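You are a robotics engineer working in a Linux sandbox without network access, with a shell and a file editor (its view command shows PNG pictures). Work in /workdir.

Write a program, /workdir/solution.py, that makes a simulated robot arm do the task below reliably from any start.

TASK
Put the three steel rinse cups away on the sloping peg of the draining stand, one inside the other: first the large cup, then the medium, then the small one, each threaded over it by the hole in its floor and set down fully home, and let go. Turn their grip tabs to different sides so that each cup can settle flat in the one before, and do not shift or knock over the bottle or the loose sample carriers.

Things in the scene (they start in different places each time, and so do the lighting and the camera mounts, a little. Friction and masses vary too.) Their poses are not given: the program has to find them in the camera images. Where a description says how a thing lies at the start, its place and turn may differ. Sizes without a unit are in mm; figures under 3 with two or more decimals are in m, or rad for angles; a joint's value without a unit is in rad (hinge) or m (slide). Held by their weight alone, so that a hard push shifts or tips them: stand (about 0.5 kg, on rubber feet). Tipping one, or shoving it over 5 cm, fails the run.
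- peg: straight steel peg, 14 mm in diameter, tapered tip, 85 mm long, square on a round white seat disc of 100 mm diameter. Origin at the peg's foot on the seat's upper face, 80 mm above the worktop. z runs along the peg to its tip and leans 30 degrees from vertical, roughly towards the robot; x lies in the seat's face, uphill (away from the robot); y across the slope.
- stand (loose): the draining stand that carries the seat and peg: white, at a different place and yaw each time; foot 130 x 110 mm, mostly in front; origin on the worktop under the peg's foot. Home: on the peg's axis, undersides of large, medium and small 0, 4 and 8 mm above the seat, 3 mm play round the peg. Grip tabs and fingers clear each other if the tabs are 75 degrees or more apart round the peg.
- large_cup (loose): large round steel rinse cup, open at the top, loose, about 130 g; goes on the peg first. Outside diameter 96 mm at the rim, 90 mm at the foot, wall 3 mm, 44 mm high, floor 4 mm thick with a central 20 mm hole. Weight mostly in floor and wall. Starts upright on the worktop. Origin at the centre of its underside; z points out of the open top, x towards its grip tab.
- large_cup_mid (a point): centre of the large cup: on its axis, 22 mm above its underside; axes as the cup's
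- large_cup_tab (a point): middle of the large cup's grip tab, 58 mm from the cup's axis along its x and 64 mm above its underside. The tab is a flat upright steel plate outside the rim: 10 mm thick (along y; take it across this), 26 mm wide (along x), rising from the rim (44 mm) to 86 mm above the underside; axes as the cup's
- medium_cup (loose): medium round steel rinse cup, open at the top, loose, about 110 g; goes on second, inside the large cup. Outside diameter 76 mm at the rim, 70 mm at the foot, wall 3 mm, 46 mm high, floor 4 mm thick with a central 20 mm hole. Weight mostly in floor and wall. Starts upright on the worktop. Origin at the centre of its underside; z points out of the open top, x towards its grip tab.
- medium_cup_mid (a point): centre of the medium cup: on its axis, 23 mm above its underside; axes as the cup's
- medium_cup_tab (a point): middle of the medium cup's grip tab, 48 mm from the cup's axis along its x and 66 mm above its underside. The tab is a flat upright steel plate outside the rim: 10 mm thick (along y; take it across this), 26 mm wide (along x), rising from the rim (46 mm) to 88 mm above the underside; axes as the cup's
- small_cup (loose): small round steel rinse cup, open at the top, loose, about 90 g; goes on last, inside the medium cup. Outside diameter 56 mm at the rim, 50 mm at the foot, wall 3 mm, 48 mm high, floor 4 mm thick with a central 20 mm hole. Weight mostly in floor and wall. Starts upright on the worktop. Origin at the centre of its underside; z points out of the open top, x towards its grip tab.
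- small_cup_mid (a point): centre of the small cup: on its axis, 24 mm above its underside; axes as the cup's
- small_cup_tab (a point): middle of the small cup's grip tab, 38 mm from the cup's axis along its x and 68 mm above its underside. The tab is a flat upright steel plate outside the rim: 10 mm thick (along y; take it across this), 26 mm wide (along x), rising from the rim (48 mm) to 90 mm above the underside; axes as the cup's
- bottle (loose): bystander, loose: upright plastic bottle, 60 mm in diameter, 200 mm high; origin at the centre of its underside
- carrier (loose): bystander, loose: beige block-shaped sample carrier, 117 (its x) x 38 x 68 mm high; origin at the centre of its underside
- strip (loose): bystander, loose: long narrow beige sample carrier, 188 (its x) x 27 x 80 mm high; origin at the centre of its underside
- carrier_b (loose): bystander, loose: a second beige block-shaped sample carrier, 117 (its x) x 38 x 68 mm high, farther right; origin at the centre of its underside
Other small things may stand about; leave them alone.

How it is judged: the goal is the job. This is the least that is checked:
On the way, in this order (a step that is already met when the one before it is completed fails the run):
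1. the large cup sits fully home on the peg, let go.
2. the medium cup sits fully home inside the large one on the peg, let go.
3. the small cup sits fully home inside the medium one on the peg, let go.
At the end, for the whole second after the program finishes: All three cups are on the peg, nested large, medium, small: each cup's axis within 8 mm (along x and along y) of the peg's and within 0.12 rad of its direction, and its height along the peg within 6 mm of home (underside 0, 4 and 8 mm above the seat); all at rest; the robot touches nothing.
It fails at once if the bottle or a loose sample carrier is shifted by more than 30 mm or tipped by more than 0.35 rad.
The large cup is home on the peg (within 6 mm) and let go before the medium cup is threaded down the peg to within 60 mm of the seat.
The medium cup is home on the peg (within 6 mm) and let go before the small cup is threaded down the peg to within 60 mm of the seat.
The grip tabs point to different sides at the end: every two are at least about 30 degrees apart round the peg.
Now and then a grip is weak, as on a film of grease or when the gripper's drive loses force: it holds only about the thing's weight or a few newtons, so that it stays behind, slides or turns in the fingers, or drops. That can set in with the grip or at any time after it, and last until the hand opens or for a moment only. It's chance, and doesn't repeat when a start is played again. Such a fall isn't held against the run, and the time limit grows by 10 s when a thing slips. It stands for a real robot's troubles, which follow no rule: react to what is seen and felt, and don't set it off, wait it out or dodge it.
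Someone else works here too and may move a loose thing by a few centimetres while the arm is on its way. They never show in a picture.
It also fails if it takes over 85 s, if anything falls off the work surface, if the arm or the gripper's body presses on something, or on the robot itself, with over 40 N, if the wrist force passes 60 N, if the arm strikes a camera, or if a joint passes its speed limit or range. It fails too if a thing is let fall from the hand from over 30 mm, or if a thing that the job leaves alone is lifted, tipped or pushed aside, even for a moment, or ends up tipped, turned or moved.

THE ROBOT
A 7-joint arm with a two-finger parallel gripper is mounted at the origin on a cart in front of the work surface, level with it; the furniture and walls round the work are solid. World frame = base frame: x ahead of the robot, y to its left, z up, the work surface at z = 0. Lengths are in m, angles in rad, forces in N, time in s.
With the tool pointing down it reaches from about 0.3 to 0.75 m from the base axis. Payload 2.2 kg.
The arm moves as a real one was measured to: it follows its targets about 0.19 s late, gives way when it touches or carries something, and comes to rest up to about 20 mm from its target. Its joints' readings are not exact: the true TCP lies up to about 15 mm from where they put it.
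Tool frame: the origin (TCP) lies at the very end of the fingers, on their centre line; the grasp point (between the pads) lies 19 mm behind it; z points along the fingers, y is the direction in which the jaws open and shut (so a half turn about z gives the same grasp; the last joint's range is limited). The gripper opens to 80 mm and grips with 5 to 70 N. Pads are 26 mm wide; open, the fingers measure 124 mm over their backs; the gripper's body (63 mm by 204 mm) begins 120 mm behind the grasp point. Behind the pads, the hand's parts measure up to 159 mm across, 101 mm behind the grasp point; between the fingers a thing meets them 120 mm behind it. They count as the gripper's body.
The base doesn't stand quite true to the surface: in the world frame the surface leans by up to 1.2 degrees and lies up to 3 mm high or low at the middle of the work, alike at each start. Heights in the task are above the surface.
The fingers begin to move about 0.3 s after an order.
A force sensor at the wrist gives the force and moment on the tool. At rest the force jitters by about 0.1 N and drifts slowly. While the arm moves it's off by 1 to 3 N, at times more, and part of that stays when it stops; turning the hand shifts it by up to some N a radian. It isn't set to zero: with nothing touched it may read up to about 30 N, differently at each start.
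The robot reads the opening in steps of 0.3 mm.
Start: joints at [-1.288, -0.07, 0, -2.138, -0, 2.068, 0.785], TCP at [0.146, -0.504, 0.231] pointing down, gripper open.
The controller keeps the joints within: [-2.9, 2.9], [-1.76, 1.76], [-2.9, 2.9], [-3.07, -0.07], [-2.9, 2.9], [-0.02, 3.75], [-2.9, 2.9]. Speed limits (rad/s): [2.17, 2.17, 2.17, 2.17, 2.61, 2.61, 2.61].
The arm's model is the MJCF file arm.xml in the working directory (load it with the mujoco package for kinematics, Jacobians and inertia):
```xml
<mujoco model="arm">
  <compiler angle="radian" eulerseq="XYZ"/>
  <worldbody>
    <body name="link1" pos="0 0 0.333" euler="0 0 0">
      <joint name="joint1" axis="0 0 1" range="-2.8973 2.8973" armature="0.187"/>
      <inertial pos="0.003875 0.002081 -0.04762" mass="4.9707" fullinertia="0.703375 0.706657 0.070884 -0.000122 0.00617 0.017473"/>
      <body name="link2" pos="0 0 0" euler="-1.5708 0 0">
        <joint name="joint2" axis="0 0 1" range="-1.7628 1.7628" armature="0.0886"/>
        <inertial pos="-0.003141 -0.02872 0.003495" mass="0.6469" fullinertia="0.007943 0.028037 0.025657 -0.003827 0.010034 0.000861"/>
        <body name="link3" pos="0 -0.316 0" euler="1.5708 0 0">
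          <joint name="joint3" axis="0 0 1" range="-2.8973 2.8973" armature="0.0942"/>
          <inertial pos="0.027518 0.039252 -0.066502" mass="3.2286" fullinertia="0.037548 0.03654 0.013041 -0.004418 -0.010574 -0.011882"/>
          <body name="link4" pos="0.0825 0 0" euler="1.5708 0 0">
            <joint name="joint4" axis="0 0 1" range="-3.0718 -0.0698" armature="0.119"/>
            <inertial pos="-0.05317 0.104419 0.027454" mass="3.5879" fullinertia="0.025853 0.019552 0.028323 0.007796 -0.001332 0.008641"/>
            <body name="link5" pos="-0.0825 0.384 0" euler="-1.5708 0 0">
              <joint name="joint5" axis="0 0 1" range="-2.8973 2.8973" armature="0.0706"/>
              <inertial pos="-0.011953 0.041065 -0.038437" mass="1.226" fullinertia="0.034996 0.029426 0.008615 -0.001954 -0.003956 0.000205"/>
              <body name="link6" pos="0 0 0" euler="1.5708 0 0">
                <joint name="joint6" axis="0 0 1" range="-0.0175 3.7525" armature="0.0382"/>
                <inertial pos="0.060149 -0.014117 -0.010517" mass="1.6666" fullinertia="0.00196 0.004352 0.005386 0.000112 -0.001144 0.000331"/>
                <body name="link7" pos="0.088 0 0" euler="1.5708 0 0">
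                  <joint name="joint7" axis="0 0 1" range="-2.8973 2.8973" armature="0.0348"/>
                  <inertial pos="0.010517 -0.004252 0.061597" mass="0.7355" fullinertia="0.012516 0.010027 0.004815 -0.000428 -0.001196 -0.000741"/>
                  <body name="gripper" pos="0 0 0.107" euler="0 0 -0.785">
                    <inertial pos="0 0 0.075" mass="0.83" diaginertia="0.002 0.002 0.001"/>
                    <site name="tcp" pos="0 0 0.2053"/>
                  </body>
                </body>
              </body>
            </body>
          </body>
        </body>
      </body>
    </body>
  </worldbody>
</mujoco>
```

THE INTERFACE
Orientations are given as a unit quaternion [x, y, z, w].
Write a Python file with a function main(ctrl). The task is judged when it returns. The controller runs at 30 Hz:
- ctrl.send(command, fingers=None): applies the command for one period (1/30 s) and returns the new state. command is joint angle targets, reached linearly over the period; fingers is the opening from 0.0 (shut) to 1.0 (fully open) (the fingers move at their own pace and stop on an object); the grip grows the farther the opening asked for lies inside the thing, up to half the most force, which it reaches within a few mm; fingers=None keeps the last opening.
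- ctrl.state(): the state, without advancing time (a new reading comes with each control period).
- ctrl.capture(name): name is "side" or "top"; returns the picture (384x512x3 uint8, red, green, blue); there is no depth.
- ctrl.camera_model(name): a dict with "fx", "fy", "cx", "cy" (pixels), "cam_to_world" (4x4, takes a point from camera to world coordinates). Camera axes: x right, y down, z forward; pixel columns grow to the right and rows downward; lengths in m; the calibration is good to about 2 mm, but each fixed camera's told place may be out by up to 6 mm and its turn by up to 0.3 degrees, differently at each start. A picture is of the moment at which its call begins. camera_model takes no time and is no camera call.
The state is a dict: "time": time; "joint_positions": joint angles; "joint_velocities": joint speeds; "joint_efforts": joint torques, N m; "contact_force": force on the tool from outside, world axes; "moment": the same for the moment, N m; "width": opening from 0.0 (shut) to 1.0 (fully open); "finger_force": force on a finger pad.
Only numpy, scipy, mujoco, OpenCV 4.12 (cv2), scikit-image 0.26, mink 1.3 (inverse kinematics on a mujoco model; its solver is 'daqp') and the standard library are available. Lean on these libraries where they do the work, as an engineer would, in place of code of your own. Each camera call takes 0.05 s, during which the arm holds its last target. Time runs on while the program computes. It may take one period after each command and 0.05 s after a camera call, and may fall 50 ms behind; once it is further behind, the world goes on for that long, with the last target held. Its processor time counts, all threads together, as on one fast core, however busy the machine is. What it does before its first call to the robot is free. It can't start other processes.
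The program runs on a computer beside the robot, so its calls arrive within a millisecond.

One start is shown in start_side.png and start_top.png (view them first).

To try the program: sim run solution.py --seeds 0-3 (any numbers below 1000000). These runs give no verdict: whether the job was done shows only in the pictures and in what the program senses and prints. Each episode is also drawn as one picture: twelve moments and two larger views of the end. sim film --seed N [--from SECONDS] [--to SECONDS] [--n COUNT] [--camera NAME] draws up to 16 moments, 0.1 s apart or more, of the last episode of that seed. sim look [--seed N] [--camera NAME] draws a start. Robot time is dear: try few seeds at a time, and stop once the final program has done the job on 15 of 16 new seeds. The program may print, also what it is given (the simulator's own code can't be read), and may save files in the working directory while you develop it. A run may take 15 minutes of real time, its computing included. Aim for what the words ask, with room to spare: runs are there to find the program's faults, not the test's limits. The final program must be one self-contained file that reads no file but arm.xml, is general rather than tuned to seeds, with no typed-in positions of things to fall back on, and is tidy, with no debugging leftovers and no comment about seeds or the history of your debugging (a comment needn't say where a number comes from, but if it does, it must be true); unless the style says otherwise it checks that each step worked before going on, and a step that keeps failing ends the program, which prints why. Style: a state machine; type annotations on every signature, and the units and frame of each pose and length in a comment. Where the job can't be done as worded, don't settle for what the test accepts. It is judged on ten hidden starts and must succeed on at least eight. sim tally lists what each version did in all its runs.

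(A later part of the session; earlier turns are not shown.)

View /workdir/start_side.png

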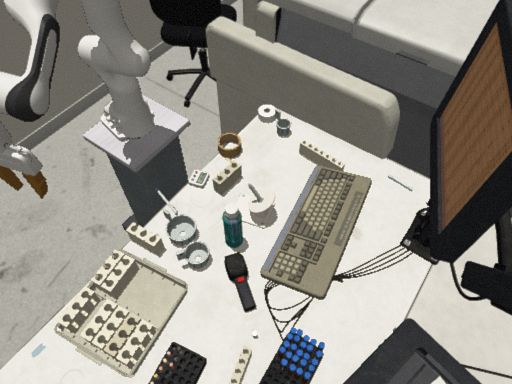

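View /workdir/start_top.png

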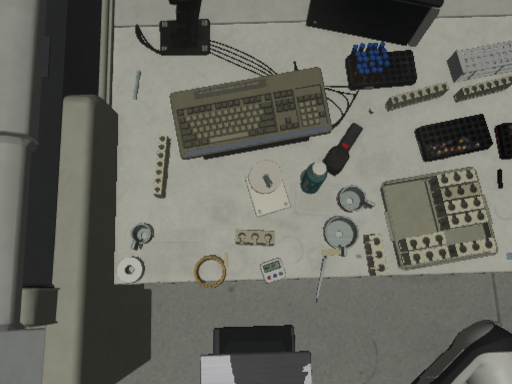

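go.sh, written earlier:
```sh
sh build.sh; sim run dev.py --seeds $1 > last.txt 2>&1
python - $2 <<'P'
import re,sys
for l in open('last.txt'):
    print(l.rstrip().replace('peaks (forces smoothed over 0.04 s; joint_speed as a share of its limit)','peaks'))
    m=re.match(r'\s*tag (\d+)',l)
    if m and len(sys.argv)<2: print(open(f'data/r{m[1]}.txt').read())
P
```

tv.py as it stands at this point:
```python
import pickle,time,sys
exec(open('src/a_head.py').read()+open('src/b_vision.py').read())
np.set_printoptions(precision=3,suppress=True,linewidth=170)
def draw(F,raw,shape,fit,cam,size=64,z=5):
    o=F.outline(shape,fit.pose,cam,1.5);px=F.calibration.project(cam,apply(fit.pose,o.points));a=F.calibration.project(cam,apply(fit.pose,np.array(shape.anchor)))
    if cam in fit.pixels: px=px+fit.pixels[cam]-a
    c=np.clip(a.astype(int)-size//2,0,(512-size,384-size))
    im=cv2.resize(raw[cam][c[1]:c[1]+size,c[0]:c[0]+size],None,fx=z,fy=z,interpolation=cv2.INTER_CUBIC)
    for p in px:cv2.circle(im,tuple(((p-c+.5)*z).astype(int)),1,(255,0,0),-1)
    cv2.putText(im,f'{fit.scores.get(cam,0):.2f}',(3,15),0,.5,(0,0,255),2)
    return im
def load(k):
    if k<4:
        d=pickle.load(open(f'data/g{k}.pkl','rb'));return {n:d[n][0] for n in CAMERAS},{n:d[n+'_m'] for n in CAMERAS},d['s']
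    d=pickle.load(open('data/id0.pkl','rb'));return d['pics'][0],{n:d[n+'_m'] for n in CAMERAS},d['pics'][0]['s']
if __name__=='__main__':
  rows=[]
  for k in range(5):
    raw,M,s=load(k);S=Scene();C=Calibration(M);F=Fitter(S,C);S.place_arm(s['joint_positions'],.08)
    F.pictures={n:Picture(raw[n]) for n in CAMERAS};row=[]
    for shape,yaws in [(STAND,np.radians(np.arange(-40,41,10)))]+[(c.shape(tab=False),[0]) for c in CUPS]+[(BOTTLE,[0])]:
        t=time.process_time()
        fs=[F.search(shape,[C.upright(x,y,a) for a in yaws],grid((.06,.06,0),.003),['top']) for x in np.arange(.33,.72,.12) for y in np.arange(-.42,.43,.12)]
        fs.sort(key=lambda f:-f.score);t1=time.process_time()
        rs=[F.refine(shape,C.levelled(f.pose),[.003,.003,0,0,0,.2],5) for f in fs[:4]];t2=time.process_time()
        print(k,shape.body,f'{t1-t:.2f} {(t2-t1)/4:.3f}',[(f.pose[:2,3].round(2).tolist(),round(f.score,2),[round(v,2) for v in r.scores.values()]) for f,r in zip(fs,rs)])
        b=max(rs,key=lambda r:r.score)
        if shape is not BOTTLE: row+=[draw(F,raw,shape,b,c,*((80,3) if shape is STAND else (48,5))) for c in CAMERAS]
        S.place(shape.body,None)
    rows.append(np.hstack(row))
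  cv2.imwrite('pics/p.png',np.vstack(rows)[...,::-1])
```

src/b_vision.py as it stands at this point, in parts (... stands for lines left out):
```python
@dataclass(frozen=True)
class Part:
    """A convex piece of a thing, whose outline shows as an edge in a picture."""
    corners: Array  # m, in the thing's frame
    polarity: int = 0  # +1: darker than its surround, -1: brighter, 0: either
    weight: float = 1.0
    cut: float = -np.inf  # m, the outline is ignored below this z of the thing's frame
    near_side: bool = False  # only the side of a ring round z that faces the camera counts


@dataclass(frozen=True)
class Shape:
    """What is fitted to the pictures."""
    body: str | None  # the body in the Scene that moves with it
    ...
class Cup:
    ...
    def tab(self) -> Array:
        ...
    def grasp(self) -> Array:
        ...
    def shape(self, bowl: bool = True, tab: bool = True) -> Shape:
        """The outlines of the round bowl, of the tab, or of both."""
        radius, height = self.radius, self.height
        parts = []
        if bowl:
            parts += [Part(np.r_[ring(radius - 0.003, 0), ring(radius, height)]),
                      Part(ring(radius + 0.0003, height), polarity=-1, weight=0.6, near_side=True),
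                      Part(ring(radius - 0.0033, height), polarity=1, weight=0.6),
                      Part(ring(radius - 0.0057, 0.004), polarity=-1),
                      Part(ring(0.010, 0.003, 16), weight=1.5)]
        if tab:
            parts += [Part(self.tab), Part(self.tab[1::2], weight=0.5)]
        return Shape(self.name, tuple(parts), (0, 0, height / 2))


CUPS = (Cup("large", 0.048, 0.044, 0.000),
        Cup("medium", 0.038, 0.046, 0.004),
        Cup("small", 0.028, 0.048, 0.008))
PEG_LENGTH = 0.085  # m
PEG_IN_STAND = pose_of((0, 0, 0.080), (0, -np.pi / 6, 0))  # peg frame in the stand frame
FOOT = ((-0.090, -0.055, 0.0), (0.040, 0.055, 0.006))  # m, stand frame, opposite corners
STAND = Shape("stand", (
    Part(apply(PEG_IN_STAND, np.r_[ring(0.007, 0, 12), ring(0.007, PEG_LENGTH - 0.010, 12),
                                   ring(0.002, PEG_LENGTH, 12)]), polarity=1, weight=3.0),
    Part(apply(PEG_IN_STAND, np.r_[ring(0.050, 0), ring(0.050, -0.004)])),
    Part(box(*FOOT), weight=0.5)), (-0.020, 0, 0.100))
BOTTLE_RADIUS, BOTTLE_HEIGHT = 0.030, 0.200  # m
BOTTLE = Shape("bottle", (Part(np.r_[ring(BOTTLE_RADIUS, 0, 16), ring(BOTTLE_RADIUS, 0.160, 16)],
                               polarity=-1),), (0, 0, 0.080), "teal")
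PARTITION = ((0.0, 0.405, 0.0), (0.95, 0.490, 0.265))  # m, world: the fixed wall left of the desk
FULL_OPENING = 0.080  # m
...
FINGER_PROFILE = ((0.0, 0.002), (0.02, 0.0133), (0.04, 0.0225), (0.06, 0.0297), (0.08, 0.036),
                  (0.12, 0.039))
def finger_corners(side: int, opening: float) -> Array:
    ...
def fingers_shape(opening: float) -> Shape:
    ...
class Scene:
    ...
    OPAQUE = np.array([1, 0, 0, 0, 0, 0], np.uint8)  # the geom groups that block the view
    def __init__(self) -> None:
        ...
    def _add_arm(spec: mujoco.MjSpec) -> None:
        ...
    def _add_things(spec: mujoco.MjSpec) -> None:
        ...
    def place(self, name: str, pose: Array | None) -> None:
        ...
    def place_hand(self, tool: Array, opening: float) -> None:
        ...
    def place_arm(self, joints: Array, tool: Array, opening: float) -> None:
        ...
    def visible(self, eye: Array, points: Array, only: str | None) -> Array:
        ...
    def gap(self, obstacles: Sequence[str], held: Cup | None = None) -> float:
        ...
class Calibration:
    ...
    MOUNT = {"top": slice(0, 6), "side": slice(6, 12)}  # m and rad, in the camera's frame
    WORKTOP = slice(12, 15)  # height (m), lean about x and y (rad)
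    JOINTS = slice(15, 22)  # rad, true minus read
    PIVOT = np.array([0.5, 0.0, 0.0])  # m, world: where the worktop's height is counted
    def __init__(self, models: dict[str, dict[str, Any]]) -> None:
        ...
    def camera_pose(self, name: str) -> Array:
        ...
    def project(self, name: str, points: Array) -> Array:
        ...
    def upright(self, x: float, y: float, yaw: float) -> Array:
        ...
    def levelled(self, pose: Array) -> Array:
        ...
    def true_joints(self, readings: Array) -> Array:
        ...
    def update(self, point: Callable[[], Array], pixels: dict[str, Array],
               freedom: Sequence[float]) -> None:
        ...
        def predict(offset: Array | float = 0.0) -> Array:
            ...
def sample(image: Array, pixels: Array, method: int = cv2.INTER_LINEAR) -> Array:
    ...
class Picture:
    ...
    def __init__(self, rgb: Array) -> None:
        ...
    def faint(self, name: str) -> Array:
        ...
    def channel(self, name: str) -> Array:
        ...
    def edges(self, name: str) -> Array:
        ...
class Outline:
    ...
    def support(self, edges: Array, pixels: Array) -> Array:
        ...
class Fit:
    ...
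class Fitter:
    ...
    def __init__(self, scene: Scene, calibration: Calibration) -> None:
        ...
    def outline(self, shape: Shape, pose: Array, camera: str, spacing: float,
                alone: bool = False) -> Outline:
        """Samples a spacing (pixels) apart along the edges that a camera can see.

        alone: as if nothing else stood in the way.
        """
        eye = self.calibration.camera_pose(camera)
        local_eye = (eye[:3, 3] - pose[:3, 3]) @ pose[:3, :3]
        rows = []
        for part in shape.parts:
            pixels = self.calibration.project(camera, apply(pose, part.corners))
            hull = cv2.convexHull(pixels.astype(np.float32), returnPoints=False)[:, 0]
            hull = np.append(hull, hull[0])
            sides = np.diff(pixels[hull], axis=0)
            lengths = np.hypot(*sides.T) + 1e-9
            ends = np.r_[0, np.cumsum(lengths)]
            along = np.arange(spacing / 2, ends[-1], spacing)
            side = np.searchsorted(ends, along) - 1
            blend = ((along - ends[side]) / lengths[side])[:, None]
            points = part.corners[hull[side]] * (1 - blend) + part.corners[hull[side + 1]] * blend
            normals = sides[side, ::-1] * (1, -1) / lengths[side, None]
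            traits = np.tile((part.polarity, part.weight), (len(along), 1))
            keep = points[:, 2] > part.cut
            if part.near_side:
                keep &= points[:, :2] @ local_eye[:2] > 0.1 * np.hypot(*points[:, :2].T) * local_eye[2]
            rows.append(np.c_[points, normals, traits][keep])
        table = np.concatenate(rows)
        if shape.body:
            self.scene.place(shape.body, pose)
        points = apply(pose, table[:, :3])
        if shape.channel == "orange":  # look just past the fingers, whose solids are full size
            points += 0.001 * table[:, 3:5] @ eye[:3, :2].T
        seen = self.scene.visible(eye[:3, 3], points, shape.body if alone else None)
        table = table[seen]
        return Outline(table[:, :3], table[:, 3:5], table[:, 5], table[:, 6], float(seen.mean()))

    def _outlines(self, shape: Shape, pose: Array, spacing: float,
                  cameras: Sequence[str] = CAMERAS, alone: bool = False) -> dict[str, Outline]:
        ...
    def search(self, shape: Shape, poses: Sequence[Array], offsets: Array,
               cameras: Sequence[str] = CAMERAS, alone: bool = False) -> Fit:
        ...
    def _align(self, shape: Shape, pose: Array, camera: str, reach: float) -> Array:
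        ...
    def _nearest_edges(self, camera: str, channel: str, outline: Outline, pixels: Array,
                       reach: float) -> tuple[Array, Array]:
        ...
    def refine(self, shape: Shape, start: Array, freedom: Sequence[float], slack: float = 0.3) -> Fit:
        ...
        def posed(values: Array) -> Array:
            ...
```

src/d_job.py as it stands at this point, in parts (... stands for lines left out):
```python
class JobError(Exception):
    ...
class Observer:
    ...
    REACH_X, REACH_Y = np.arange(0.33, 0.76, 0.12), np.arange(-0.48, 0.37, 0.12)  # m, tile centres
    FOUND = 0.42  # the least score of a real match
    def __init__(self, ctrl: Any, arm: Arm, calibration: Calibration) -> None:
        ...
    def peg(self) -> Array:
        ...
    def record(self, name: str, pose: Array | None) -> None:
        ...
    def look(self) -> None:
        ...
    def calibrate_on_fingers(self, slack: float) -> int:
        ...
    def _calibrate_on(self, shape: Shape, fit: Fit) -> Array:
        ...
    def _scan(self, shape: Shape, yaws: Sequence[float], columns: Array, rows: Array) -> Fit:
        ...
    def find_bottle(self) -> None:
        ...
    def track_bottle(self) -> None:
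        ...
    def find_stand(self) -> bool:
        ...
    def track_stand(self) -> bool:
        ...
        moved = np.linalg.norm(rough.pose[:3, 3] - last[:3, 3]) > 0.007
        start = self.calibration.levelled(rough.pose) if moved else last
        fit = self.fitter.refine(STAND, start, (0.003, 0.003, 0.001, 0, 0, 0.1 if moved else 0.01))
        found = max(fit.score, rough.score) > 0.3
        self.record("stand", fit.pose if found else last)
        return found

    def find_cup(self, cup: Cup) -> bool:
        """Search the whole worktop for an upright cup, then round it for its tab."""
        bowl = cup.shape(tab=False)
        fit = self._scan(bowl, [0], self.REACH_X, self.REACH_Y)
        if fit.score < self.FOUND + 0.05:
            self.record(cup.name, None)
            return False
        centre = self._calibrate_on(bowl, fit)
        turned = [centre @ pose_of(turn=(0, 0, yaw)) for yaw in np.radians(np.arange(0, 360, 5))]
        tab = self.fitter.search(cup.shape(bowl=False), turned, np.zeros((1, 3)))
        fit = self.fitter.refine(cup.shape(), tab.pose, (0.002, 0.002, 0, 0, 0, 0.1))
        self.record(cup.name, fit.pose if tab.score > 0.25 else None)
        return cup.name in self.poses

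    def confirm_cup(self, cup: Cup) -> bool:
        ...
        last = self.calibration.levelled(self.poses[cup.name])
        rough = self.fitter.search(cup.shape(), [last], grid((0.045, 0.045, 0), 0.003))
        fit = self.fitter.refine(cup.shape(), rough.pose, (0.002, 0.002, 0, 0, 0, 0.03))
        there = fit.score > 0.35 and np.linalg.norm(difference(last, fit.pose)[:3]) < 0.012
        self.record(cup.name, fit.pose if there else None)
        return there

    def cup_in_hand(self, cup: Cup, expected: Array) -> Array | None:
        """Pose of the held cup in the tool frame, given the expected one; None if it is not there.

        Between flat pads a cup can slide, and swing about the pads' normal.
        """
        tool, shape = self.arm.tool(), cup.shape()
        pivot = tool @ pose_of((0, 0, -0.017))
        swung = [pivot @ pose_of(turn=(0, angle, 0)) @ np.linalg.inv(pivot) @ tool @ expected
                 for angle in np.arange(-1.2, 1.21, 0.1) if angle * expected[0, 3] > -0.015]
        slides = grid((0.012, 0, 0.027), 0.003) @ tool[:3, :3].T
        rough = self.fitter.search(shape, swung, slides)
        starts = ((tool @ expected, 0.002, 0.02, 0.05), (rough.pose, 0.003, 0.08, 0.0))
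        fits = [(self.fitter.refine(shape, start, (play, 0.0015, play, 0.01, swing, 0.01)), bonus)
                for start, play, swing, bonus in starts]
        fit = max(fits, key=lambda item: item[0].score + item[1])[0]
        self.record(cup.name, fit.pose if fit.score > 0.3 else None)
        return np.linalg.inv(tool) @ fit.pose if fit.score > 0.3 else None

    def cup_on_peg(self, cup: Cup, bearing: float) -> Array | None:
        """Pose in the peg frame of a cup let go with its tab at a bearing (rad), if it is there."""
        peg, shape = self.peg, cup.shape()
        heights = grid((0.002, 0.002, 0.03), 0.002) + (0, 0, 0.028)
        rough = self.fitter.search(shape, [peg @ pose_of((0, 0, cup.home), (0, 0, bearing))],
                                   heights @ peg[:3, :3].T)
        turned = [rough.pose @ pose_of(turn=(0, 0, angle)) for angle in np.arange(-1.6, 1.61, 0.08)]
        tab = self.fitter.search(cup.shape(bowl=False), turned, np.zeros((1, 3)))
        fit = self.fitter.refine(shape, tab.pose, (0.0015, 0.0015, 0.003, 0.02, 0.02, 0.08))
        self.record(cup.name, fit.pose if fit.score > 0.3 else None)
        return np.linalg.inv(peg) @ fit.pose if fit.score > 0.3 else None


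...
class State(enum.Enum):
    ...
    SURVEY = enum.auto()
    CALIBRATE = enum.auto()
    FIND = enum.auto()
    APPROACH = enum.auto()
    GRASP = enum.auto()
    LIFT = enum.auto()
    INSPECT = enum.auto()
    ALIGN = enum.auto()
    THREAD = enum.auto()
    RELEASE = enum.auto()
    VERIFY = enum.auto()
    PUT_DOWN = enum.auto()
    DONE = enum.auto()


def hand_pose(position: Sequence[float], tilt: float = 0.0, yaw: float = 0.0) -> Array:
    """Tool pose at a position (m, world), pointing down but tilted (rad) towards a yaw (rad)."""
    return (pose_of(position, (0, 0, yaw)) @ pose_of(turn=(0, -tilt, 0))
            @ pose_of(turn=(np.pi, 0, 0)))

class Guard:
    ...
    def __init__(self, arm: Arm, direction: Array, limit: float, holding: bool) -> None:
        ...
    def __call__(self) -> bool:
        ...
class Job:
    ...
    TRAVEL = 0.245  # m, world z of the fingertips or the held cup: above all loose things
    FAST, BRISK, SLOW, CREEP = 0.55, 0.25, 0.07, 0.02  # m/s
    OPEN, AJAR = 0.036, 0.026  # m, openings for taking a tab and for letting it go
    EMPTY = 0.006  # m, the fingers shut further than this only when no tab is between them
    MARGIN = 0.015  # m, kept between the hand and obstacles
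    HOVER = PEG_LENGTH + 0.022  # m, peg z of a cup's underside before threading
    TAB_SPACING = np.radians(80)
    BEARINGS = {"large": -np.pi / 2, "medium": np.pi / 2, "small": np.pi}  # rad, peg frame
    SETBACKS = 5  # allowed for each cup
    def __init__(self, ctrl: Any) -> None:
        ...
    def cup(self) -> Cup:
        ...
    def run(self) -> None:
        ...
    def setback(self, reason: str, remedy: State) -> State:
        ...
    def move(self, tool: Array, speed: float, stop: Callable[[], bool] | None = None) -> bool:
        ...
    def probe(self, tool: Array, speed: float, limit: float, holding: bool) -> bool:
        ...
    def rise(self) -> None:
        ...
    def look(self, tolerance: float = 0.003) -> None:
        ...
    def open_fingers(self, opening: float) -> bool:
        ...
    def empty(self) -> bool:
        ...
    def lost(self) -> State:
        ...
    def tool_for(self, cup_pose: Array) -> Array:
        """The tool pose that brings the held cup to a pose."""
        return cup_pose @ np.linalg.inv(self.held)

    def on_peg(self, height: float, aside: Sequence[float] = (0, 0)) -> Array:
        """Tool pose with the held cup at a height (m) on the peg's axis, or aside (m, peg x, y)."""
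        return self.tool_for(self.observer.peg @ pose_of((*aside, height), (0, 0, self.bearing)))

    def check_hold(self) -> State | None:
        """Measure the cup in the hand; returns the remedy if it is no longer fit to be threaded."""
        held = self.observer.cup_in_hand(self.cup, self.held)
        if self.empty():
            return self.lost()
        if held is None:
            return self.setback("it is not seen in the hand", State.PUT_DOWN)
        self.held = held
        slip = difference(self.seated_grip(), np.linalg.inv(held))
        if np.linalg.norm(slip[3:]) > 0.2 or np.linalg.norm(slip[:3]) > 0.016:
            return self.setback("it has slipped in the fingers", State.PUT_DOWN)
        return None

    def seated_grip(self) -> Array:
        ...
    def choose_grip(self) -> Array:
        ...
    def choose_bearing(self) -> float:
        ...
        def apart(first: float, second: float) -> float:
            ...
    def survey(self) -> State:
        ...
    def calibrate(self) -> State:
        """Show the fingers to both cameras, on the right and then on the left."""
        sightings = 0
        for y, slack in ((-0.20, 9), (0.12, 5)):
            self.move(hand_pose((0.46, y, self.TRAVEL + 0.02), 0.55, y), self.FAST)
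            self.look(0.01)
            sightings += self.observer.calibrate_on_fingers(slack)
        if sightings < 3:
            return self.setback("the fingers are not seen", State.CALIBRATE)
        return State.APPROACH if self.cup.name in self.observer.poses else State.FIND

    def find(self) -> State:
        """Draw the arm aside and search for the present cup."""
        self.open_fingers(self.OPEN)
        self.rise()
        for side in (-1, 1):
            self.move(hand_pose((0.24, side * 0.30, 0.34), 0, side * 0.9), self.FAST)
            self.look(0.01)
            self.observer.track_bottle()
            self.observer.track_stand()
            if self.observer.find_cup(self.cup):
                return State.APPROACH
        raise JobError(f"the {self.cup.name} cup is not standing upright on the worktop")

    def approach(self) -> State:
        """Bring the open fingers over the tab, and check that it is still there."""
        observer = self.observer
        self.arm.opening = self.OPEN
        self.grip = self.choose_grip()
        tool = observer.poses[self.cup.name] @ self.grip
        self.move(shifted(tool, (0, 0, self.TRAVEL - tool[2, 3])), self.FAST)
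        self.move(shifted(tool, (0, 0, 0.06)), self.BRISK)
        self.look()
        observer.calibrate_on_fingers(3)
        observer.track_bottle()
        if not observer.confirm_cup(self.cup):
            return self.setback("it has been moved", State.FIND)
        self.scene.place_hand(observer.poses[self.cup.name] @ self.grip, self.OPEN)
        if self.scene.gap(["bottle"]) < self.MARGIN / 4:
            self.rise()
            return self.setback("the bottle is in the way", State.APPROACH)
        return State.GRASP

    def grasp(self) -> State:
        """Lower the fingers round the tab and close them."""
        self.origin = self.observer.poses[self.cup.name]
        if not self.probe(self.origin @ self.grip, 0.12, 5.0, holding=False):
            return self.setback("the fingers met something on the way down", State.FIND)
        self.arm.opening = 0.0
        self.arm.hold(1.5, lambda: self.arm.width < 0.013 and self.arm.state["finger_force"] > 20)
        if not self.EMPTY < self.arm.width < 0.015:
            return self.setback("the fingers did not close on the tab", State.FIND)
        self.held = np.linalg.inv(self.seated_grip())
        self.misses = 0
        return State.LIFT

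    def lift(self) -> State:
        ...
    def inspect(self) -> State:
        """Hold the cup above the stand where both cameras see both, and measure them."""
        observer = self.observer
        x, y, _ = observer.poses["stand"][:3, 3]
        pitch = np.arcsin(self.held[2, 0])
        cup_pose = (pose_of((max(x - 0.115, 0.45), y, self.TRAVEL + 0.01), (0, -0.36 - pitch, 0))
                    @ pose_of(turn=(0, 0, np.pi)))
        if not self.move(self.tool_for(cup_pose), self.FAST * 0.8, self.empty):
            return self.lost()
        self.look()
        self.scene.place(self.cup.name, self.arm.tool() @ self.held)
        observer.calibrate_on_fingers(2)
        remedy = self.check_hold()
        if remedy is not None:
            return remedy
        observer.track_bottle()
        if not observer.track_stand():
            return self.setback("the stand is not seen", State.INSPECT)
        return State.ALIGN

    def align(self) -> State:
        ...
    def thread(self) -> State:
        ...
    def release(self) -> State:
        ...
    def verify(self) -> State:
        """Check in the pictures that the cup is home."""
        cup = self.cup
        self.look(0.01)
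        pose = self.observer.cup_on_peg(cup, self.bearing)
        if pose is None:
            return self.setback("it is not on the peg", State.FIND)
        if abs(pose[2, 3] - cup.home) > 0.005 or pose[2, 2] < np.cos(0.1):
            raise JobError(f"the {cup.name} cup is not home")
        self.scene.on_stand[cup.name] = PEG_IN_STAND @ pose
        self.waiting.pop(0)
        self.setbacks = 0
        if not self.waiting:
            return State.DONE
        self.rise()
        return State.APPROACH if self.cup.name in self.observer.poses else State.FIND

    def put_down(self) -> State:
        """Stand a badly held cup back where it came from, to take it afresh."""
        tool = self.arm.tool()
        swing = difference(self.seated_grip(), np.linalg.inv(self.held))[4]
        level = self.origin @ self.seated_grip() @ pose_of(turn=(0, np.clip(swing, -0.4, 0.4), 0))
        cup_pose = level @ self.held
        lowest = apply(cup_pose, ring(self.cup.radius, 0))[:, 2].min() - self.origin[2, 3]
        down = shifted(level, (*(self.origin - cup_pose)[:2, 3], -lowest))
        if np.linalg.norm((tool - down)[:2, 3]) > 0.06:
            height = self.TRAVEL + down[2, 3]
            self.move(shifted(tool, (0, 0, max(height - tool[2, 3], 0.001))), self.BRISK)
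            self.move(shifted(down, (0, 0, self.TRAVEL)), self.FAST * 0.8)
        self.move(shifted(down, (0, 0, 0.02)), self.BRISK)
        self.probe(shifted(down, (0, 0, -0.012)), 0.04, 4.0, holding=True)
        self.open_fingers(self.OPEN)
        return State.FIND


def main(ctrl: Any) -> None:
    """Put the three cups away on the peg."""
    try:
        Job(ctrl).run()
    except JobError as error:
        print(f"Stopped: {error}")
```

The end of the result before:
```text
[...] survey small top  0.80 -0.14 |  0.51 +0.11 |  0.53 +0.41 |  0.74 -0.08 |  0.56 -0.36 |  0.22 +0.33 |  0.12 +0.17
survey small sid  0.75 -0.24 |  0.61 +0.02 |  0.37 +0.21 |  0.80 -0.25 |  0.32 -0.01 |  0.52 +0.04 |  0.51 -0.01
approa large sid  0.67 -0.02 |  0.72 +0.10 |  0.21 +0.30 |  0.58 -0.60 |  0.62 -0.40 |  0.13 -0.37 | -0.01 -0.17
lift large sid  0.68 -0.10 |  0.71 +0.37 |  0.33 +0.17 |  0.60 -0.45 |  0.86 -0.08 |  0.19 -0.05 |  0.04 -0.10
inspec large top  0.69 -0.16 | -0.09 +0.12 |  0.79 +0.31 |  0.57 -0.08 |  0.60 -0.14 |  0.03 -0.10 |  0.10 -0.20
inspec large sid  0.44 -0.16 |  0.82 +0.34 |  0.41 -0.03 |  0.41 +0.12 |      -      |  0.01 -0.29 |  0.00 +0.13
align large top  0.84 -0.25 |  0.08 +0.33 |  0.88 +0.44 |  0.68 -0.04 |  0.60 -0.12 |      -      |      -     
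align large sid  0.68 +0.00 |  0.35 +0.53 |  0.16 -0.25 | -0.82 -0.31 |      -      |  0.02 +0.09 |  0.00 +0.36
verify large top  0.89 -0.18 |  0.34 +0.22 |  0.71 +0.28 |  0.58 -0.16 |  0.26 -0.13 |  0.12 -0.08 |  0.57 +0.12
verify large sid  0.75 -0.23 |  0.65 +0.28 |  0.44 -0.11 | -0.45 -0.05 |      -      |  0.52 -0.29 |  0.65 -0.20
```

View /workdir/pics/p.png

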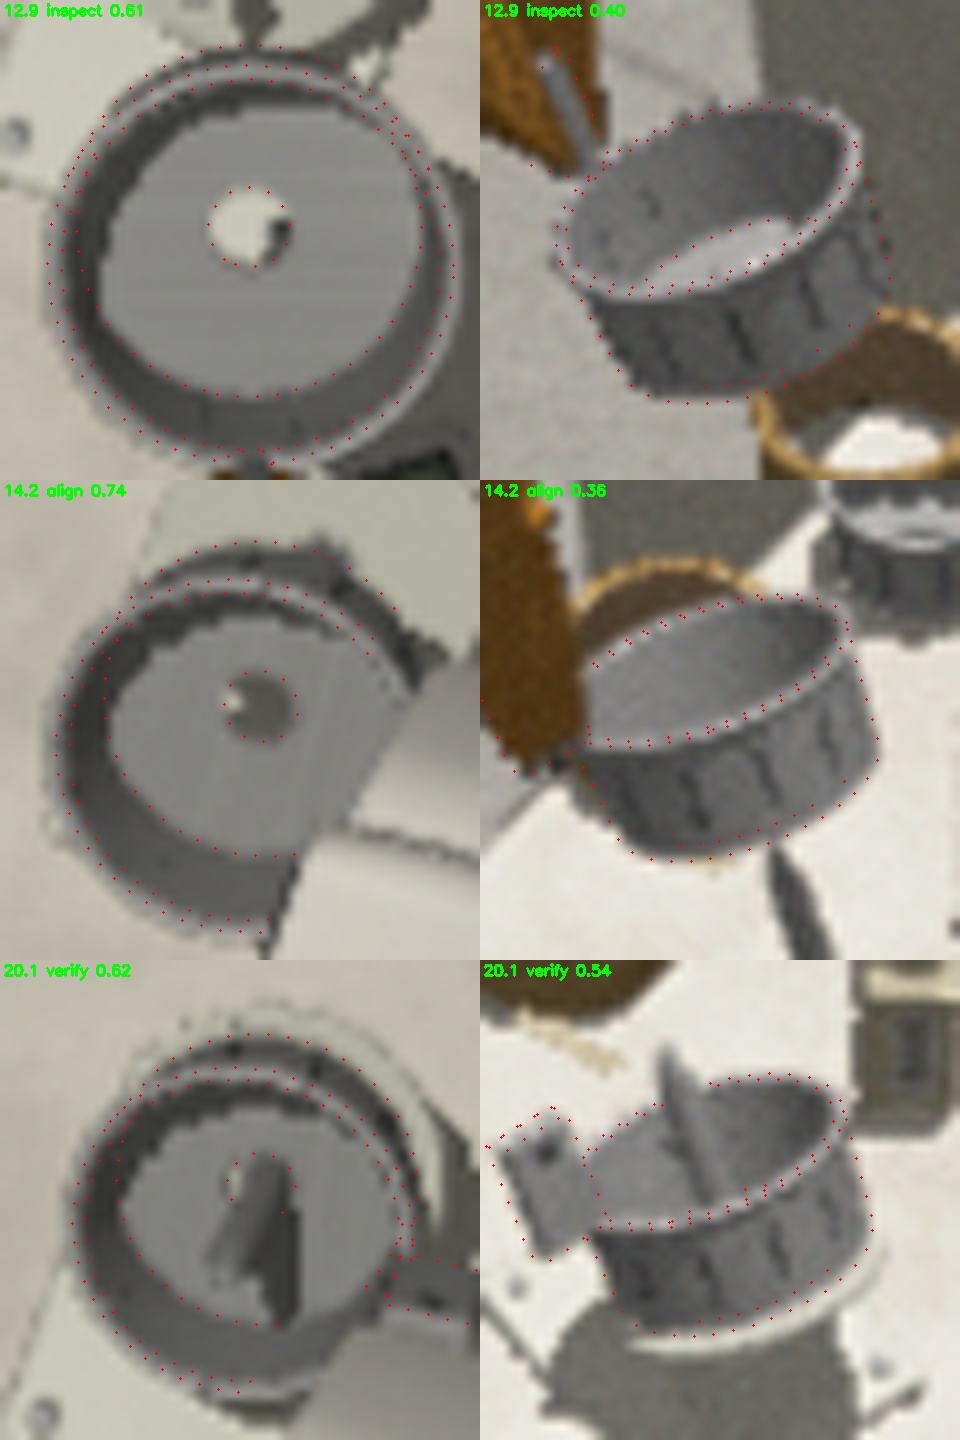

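```bash
cd /workdir; python - <<'E'
s=open('src/b_vision.py').read()
s=s.replace("    near_side: bool = False  # only the side of a ring round z that faces the camera counts","    side: int = 0  # of a ring round z, +1: only the side towards the camera counts, -1: the other")
s=s.replace('''            if part.near_side:
                keep &= points[:, :2] @ local_eye[:2] > 0.1 * np.hypot(*points[:, :2].T) * local_eye[2]
''','''            if part.side:
                facing = points[:, :2] @ local_eye[:2] / np.hypot(*points[:, :2].T)
                keep &= part.side * (facing - 0.08 * local_eye[2]) > 0
''')
a=s.index("            parts += [Part(np.r_[ring(radius - 0.003, 0)");b=s.index("        if tab:")
s=s[:a]+'''            # Body, outer and inner edge of the rim, floor and hole, at the radii where they show.
            parts += [Part(np.r_[ring(radius - 0.0033, 0), ring(radius - 0.0005, height)]),
                      Part(ring(radius + 0.0005, height), polarity=-1, weight=0.6, side=1),
                      Part(ring(radius - 0.0028, height), polarity=1, weight=0.6),
                      Part(ring(radius - 0.0061, 0.004), polarity=-1, side=-1),
                      Part(ring(0.0095, 0.003, 16), weight=1.5)]
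'''+s[b:]
open('src/b_vision.py','w').write(s)
s=open('src/d_job.py').read()
a=s.index("    def find_cup(");b=s.index("    def cup_in_hand")
s=s[:a]+'''    def _find_tab(self, cup: Cup, centre: Array) -> bool:
        """Search round an upright cup, at a pose of any yaw, for its tab; record the cup."""
        turned = [centre @ pose_of(turn=(0, 0, yaw)) for yaw in np.radians(np.arange(0, 360, 5))]
        tab = self.fitter.search(cup.shape(bowl=False), turned, np.zeros((1, 3)))
        fit = self.fitter.refine(cup.shape(), tab.pose, (0.002, 0.002, 0, 0, 0, 0.1))
        self.record(cup.name, fit.pose if tab.score > 0.2 else None)
        return cup.name in self.poses

    def find_cup(self, cup: Cup) -> bool:
        """Search the whole worktop for an upright cup."""
        bowl = cup.shape(tab=False)
        fit = self._scan(bowl, [0], self.REACH_X, self.REACH_Y)
        self.record(cup.name, None)
        return fit.score > self.FOUND and self._find_tab(cup, self._calibrate_on(bowl, fit))

    def confirm_cup(self, cup: Cup) -> bool:
        """Measure a cup on the worktop again; returns whether it is still where it was."""
        last, freedom = self.calibration.levelled(self.poses[cup.name]), (0.002, 0.002, 0, 0, 0, 0.03)
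        bowl = cup.shape(tab=False)
        rough = self.fitter.search(bowl, [last], grid((0.06, 0.06, 0), 0.003))
        there = self.fitter.refine(bowl, last, freedom)
        other = self.fitter.refine(bowl, self.calibration.levelled(rough.pose), freedom)
        best = other if other.score > max(there.score + 0.05, 0.35) else there
        self.record(cup.name, None)
        if best.score < 0.22:
            return False
        if np.linalg.norm(difference(last, best.pose)[:3]) > 0.010:
            self._find_tab(cup, best.pose)
            return False
        self.record(cup.name, self.fitter.refine(cup.shape(), best.pose, freedom).pose)
        return True

'''+s[b:]
s=s.replace("tool, shape = self.arm.tool(), cup.shape()","tool, shape = self.arm.tool(), cup.shape(tab=False)")
a=s.index("        starts = ((tool @ expected");b=s.index("    def cup_on_peg")
s=s[:a]+'''        firm = self.fitter.refine(shape, tool @ expected, (0.002, 0.001, 0.002, 0.01, 0.02, 0))
        slipped = self.fitter.refine(shape, rough.pose, (0.003, 0.001, 0.003, 0.01, 0.08, 0))
        fit = slipped if slipped.score > max(firm.score + 0.06, 0.3) else firm
        self.record(cup.name, fit.pose if fit.score > 0.2 else None)
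        return np.linalg.inv(tool) @ fit.pose if fit.score > 0.2 else None

'''+s[b:]
s=s.replace("    PUT_DOWN = enum.auto()\n","    PUT_DOWN = enum.auto()\n    RETAKE = enum.auto()\n")
s=s.replace('''            if self.observer.find_cup(self.cup):
                return State.APPROACH
''','''            if self.observer.find_cup(self.cup):
                return State.APPROACH
            if self.observer.cup_on_peg(self.cup, self.bearing) is not None:
                return State.VERIFY
''')
s=s.replace('''        observer = self.observer
        self.arm.opening = self.OPEN
        self.grip''','''        observer = self.observer
        if self.cup.name not in observer.poses:
            return State.FIND
        self.rise()
        self.arm.opening = self.OPEN
        self.grip''')
s=s.replace('''"it has been moved", State.FIND)''','''"it has been moved", State.APPROACH)''').replace('''            self.rise()
            return self.setback("the bottle''','''            return self.setback("the bottle''')
s=s.replace("return State.APPROACH if self.cup.name in self.observer.poses else State.FIND\n\n    def find","return State.APPROACH\n\n    def find")
s=s.replace('''        if not self.waiting:
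            return State.DONE
        self.rise()
        return State.APPROACH if self.cup.name in self.observer.poses else State.FIND
''','''        return State.APPROACH if self.waiting else State.DONE
''')
s=s.replace('''            raise JobError(f"the {cup.name} cup is not home")''','''            return self.setback("it is on the peg but not home", State.RETAKE)''')
a=s.index('''        self.origin = self.observer.poses[self.cup.name]
''');b=s.index("    def lift(")
s=s[:a]+'''        self.origin = self.observer.poses[self.cup.name]
        problem = self.take_tab(self.origin)
        return self.setback(problem, State.FIND) if problem else State.LIFT

'''+s[b:]
s=s.replace('''    def check_hold(''','''    def take_tab(self, cup_pose: Array) -> str | None:
        """From just above it, grip the tab of the cup at a pose; returns what went wrong."""
        if not self.probe(cup_pose @ self.grip, 0.12, 5.0, holding=False):
            return "the fingers met something on the way down"
        self.arm.opening = 0.0
        self.arm.hold(1.5, lambda: self.arm.width < 0.013 and self.arm.state["finger_force"] > 20)
        if not self.EMPTY < self.arm.width < 0.015:
            return "the fingers did not close on the tab"
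        self.held = np.linalg.inv(self.seated_grip())
        self.misses = 0
        return None

    def check_hold(''')
s=s.replace('''        return State.FIND


def main''','''        return State.FIND

    def retake(self) -> State:
        """Take a cup that hangs on the peg by its tab and draw it off, to thread it afresh."""
        pose, axis = self.observer.poses[self.cup.name], self.observer.peg[:3, 2]
        self.grip = self.seated_grip()
        self.arm.opening = self.OPEN
        self.move(shifted(pose @ self.grip, 0.15 * axis), self.FAST)
        self.move(shifted(pose @ self.grip, 0.06 * pose[:3, 2]), self.BRISK)
        problem = self.take_tab(pose)
        if problem:
            return self.setback(problem, State.RELEASE)
        self.arm.payload = 1.1
        if not self.probe(shifted(pose @ self.grip, 0.14 * axis), self.SLOW, 4.0, holding=True):
            return self.setback("it does not come off the peg", State.RELEASE)
        return State.INSPECT


def main''')
open('src/d_job.py','w').write(s)
E
sh go.sh 0-2
```

```text
seed 0: ran (35.88 s, 1.64 s of it while the program computed)
  peaks: {'wrist_N': 6.4, 'joint_speed': 0.68}
  printed:
    Stopped: the arm cannot reach [0.6 0.  0.1]
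    tag 336249
  0.0 survey   {'bottle': ([0.618, -0.176], 0), 'stand': ([0.569, -0.014], -18), 'large': ([0.522, -0.242], -155), 'medium': ([0.412, 0.251], 122), 'small': ([0.592, -0.343], 144)} 
  1.1 calibrate  fing:t0.93/s0.94 fing:t0.92/s0.94
  4.6 approach d[ 2.6  2.  -1.   0.5  0.2 -0.4] grip[0. 0. 0.] fing:s0.87 larg:t0.60/s0.54 larg:t0.61/s0.54 larg:t0.60/s0.48
  7.4 grasp     
  9.1 lift     held[-0.  -1.3 -0.  -0.1 -0.2 -0. ] larg:t0.83/s0.57 larg:t0.84/s0.57
 11.5 inspect  held[-0.5 -0.7 -0.9  0.3 -1.4  0. ] stand[ 0.8 -0.8 -2.4  0.1] fing:t0.93/s0.77 larg:t0.66/s0.51 larg:t0.66/s0.50 stan:t0.61/s0.65
 13.2 align    held[-0.4 -1.6  1.6 -1.4 -0.3 -0. ] b270 stand[ 0.4  0.2 -0.2 -0.3] larg:t0.70/s0.51 larg:t0.69/s0.49 stan:t0.49/s0.61
 14.5 thread   at[0.7 1.3 0.8] Fmax[0.7 1.7 6.6] Fend[ 0.  -1.4  5. ] 
 18.4 release   
 20.2 verify   pos[-1.6  2.   1.8] tilt0.2 b-86 larg:t0.60/s0.63
 20.4 approach d[ 1.8  0.4 -4.5  0.  -0.1  0.9] grip[0. 0. 0.] fing:s0.91 medi:t0.53/s0.43 medi:t0.53/s0.43 medi:t0.52/s0.40
 23.9 grasp     
 25.6 lift     held[-1.   0.5  0.1  0.3  0.6 -0. ] medi:t0.54/s0.43 medi:t0.55/s0.43
 28.1 inspect  held[ 0.1 -0.3 -1.5 -0.3 -1.  -0. ] stand[-0.1  0.7 -1.3  0. ] fing:t0.93/s0.78 medi:t0.67/s0.45 medi:t0.68/s0.44 stan:t0.40/s0.38
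 29.8 align    held[-0.1 -0.2  0.4  0.5 -0.5  0. ] b50 stand[0.7 0.3 0.2 0.1] medi:s0.35 medi:s0.35 stan:t0.33/s0.24

seed 1: ran (63.68 s, 2.52 s of it while the program computed)
  peaks: {'wrist_N': 7.28, 'joint_speed': 0.72}
  printed:
    small cup: it has slipped in the fingers; next: put_down
    tag 336109
  0.0 survey   {'bottle': ([0.682, -0.152], 0), 'stand': ([0.585, 0.089], 17), 'large': ([0.544, 0.286], 175), 'medium': ([0.611, -0.22], -175), 'small': ([0.453, -0.287], 161)} 
  1.1 calibrate  fing:t0.93/s0.93 fing:t0.94/s0.94
  4.2 approach d[-2.   1.9  2.2 -0.5  0.2  0.1] grip[ 6.9 -0.  -0. ] fing:s0.79 larg:t0.77/s0.65 larg:t0.77/s0.66 larg:t0.77/s0.60
  6.8 grasp     
  8.5 lift     held[ 0.3  0.5 -2.3 -0.1 -0.4 -0. ] larg:t0.88/s0.59 larg:t0.88/s0.60
 10.9 inspect  held[ 0.4  0.5 -1.9  0.  -0.2  0. ] stand[ 2.  -3.1  0.  -0.4] fing:t0.84/s0.77 larg:t0.69/s0.35 larg:t0.69/s0.35 stan:t0.65/s0.68
 12.6 align    held[-0.  -0.8  1.2 -0.8  1.4 -0. ] b270 stand[ 0.5 -0.2 -0.1  0.3] larg:t0.70/s0.58 larg:t0.70/s0.58 stan:t0.50/s0.60
 14.7 thread   at[ 1.3 -1.6  0.7] Fmax[0.7 0.8 6.2] Fend[-0.2  0.1  4.8] 
 18.5 release   
 20.4 verify   pos[-2.6 -0.6  1.8] tilt0.8 b-87 larg:t0.67/s0.60
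 20.6 approach d[-1.8  2.4 -1.6 -0.1  0.3 -0.5] grip[0. 0. 0.] fing:s0.92 medi:s0.69 medi:s0.68 medi:s0.63
 23.5 grasp     
 25.2 lift     held[-0.8 -0.2  0.6 -0.4 -0.4 -0. ] medi:s0.60 medi:s0.60
 27.6 inspect  held[-0.4 -0.2  0.9 -0.2 -0.8  0. ] stand[-0.5 -0.4 -0.4  0. ] fing:t0.92/s0.79 medi:t0.66/s0.33 medi:t0.66/s0.33 stan:t0.40/s0.34
 29.5 align    held[-1.7  1.   2.7  1.  -0.4  0. ] b90 stand[ 0.4  0.1  0.  -0.2] medi:t0.69/s0.46 medi:t0.69/s0.46 stan:t0.45/s0.18
 30.9 thread   at[1.3 0.1 5.2] Fmax[0.9 1.  5.6] Fend[-0.8  0.6  5.3] 
 34.6 release   
 36.3 verify   pos[-2.5 -2.1  3.4] tilt0.7 b87 medi:t0.53/s0.53
 36.5 approach d[-2.8  2.2 -2.1 -0.1 -0.   0.1] grip[0. 0. 0.] fing:s0.93 smal:s0.62 smal:s0.62 smal:s0.60
 39.3 grasp     
 41.0 lift     held[  0.2  -0.1 -22.3  -0.2  -2.3  -0. ] smal:s0.15 smal:s0.62
 41.9 put_down  
 43.3 find     {'large': ([0.585, 0.085], -71), 'medium': ([0.584, 0.083], 105), 'bottle': ([0.682, -0.156], 0), 'stand': ([0.588, 0.086], 17), 'small': ([0.454, -0.288], 162)} 
 46.0 approach d[-0.5  0.1  0.1  0.  -0.   0.5] grip[0. 0. 0.] fing:s0.94 smal:s0.60 smal:s0.60 smal:s0.54
 48.3 grasp     
 50.0 lift     held[ 1.2  0.1  0.2  0.  -2.9  0. ] smal:s0.57 smal:s0.57
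 52.3 inspect  held[ 3.2  0.2 -2.6  0.2 -4.1  0. ] stand[ 0.4  0.1  0.1 -0. ] fing:t0.93/s0.79 smal:t0.64/s0.36 smal:t0.64/s0.35 stan:t0.24/s0.17
 54.1 align    held[ 1.2 -0.5 -2.7  0.6 -3.3  0. ] b0 stand[ 0.2 -0.2 -0.   0.2] smal:s0.39 smal:s0.40 stan:t0.38/s0.06
 56.9 thread   at[1.3 0.7 9.6] Fmax[0.7 0.8 4.3] Fend[-0.6 -0.5  4. ] 
 60.5 release   
 62.1 verify   pos[-2.7 -0.3  7.2] tilt0.5 b-1 smal:t0.39/s0.28

seed 2: ran (55.98 s, 2.28 s of it while the program computed)
  peaks: {'wrist_N': 3.56, 'joint_speed': 0.67}; upsets: ['large_cup was moved 19 mm at 5.8 s']
  printed:
    large cup: it has been moved; next: approach
    tag 321843
  0.0 survey   {'bottle': ([0.626, -0.18], 0), 'stand': ([0.632, 0.037], -14), 'large': ([0.509, -0.078], 143), 'medium': ([0.566, -0.272], 147), 'small': ([0.557, 0.227], -171)} 
  1.0 calibrate  fing:t0.94/s0.93 fing:t0.91/s0.94
  4.1 approach d[-16.2   1.6  -2.8   0.1  -0.1  -0.4] grip[0. 0. 0.] fing:s0.87 larg:s0.13 larg:s0.68 larg:s0.66
  6.6 approach d[-0.1  0.2 -1.   0.  -0.   0. ] grip[0. 0. 0.] fing:s0.88 larg:s0.65 larg:s0.65 larg:s0.63
  9.7 grasp     
 11.4 lift     held[-0.1  0.5  0.1 -0.4 -0.5  0. ] larg:s0.65 larg:s0.64
 13.8 inspect  held[ 0.3 -0.4 -0.4 -0.2 -0.3  0. ] stand[-3.1 -1.  -3.3 -0.1] fing:t0.93/s0.79 larg:t0.67/s0.45 larg:t0.67/s0.46 stan:t0.58/s0.64
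 15.1 align    held[ 0.9 -0.9  0.  -1.   0.9 -0. ] b270 stand[ 0.2  0.1  0.3 -0.2] larg:t0.74/s0.54 larg:t0.74/s0.54 stan:t0.37/s0.65
 16.5 thread   at[0.8 1.4 3.6] Fmax[0.8 0.7 5.1] Fend[-0.7 -0.6  4.8] 
 20.2 release   
 21.8 verify   pos[-2.3  0.3  2.2] tilt0.6 b-84 larg:t0.67/s0.58
 21.9 approach d[ 1.5  4.6 -4.5  0.1 -0.2 -0.4] grip[ 0.  11.5  0. ] fing:s0.89 medi:s0.63 medi:s0.63 medi:s0.61
 24.6 grasp     
 26.3 lift     held[-0.3  0.1  1.2 -0.2  0.4 -0. ] medi:s0.64 medi:s0.65
 28.7 inspect  held[ 0.3 -0.9  1.7 -1.   1.   0. ] stand[-2.  -0.5  0.1 -0.4] fing:t0.91/s0.78 medi:t0.79/s0.43 medi:t0.78/s0.43 stan:t0.48/s0.28
 30.3 align    held[ 2.6  0.6  6.2  0.2 -1.1  0. ] b60 stand[-0.7 -0.3  0.1  0.2] medi:t0.58/s0.51 medi:t0.58/s0.50 stan:t0.20/s0.32
 33.4 thread   at[ 1.6 -0.4  8.2] Fmax[1.7 3.1 3.4] Fend[ 0.4 -0.5  3.1] 
 37.2 release   
 38.8 verify   pos[-0.3  0.4  5. ] tilt0.3 b63 medi:t0.59/s0.36
 39.0 approach d[ 3.4  1.8 -5.9 -0.1 -0.2  1. ] grip[0. 0. 0.] fing:s0.79 smal:s0.66 smal:s0.66 smal:s0.63
 42.4 grasp     
 44.2 lift     held[ 0.5 -0.1  0.3 -0.1  0.1  0. ] smal:s0.65 smal:s0.65
 46.5 inspect  held[ 0.9 -0.1  1.2  0.2  0.5 -0. ] stand[ 1.3 -0.9 -1.1  0.1] fing:t0.93/s0.78 smal:t0.62/s0.38 smal:t0.63/s0.37 stan:t0.14/s0.36
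 48.0 align    held[ 1.5 -0.   2.2  0.1 -0.2 -0. ] b180 stand[-1.  -1.1  0.2 -0.4] smal:t0.58/s0.49 smal:t0.58/s0.49 stan:t0.38/s0.36
 49.2 thread   at[ 0.8 -0.2 10.3] Fmax[1.6 0.9 5.6] Fend[-1.2 -0.3  5.1] 
 52.8 release   
 54.5 verify   pos[-1.6 -0.7 10.7] tilt0.9 b-178 smal:t0.52/s0.20

seed 0 drawn, picture: /workdir/pics/film_9_0.png
seed 1 drawn, picture: /workdir/pics/film_9_1.png
seed 2 drawn, picture: /workdir/pics/film_9_2.png
3 run
```

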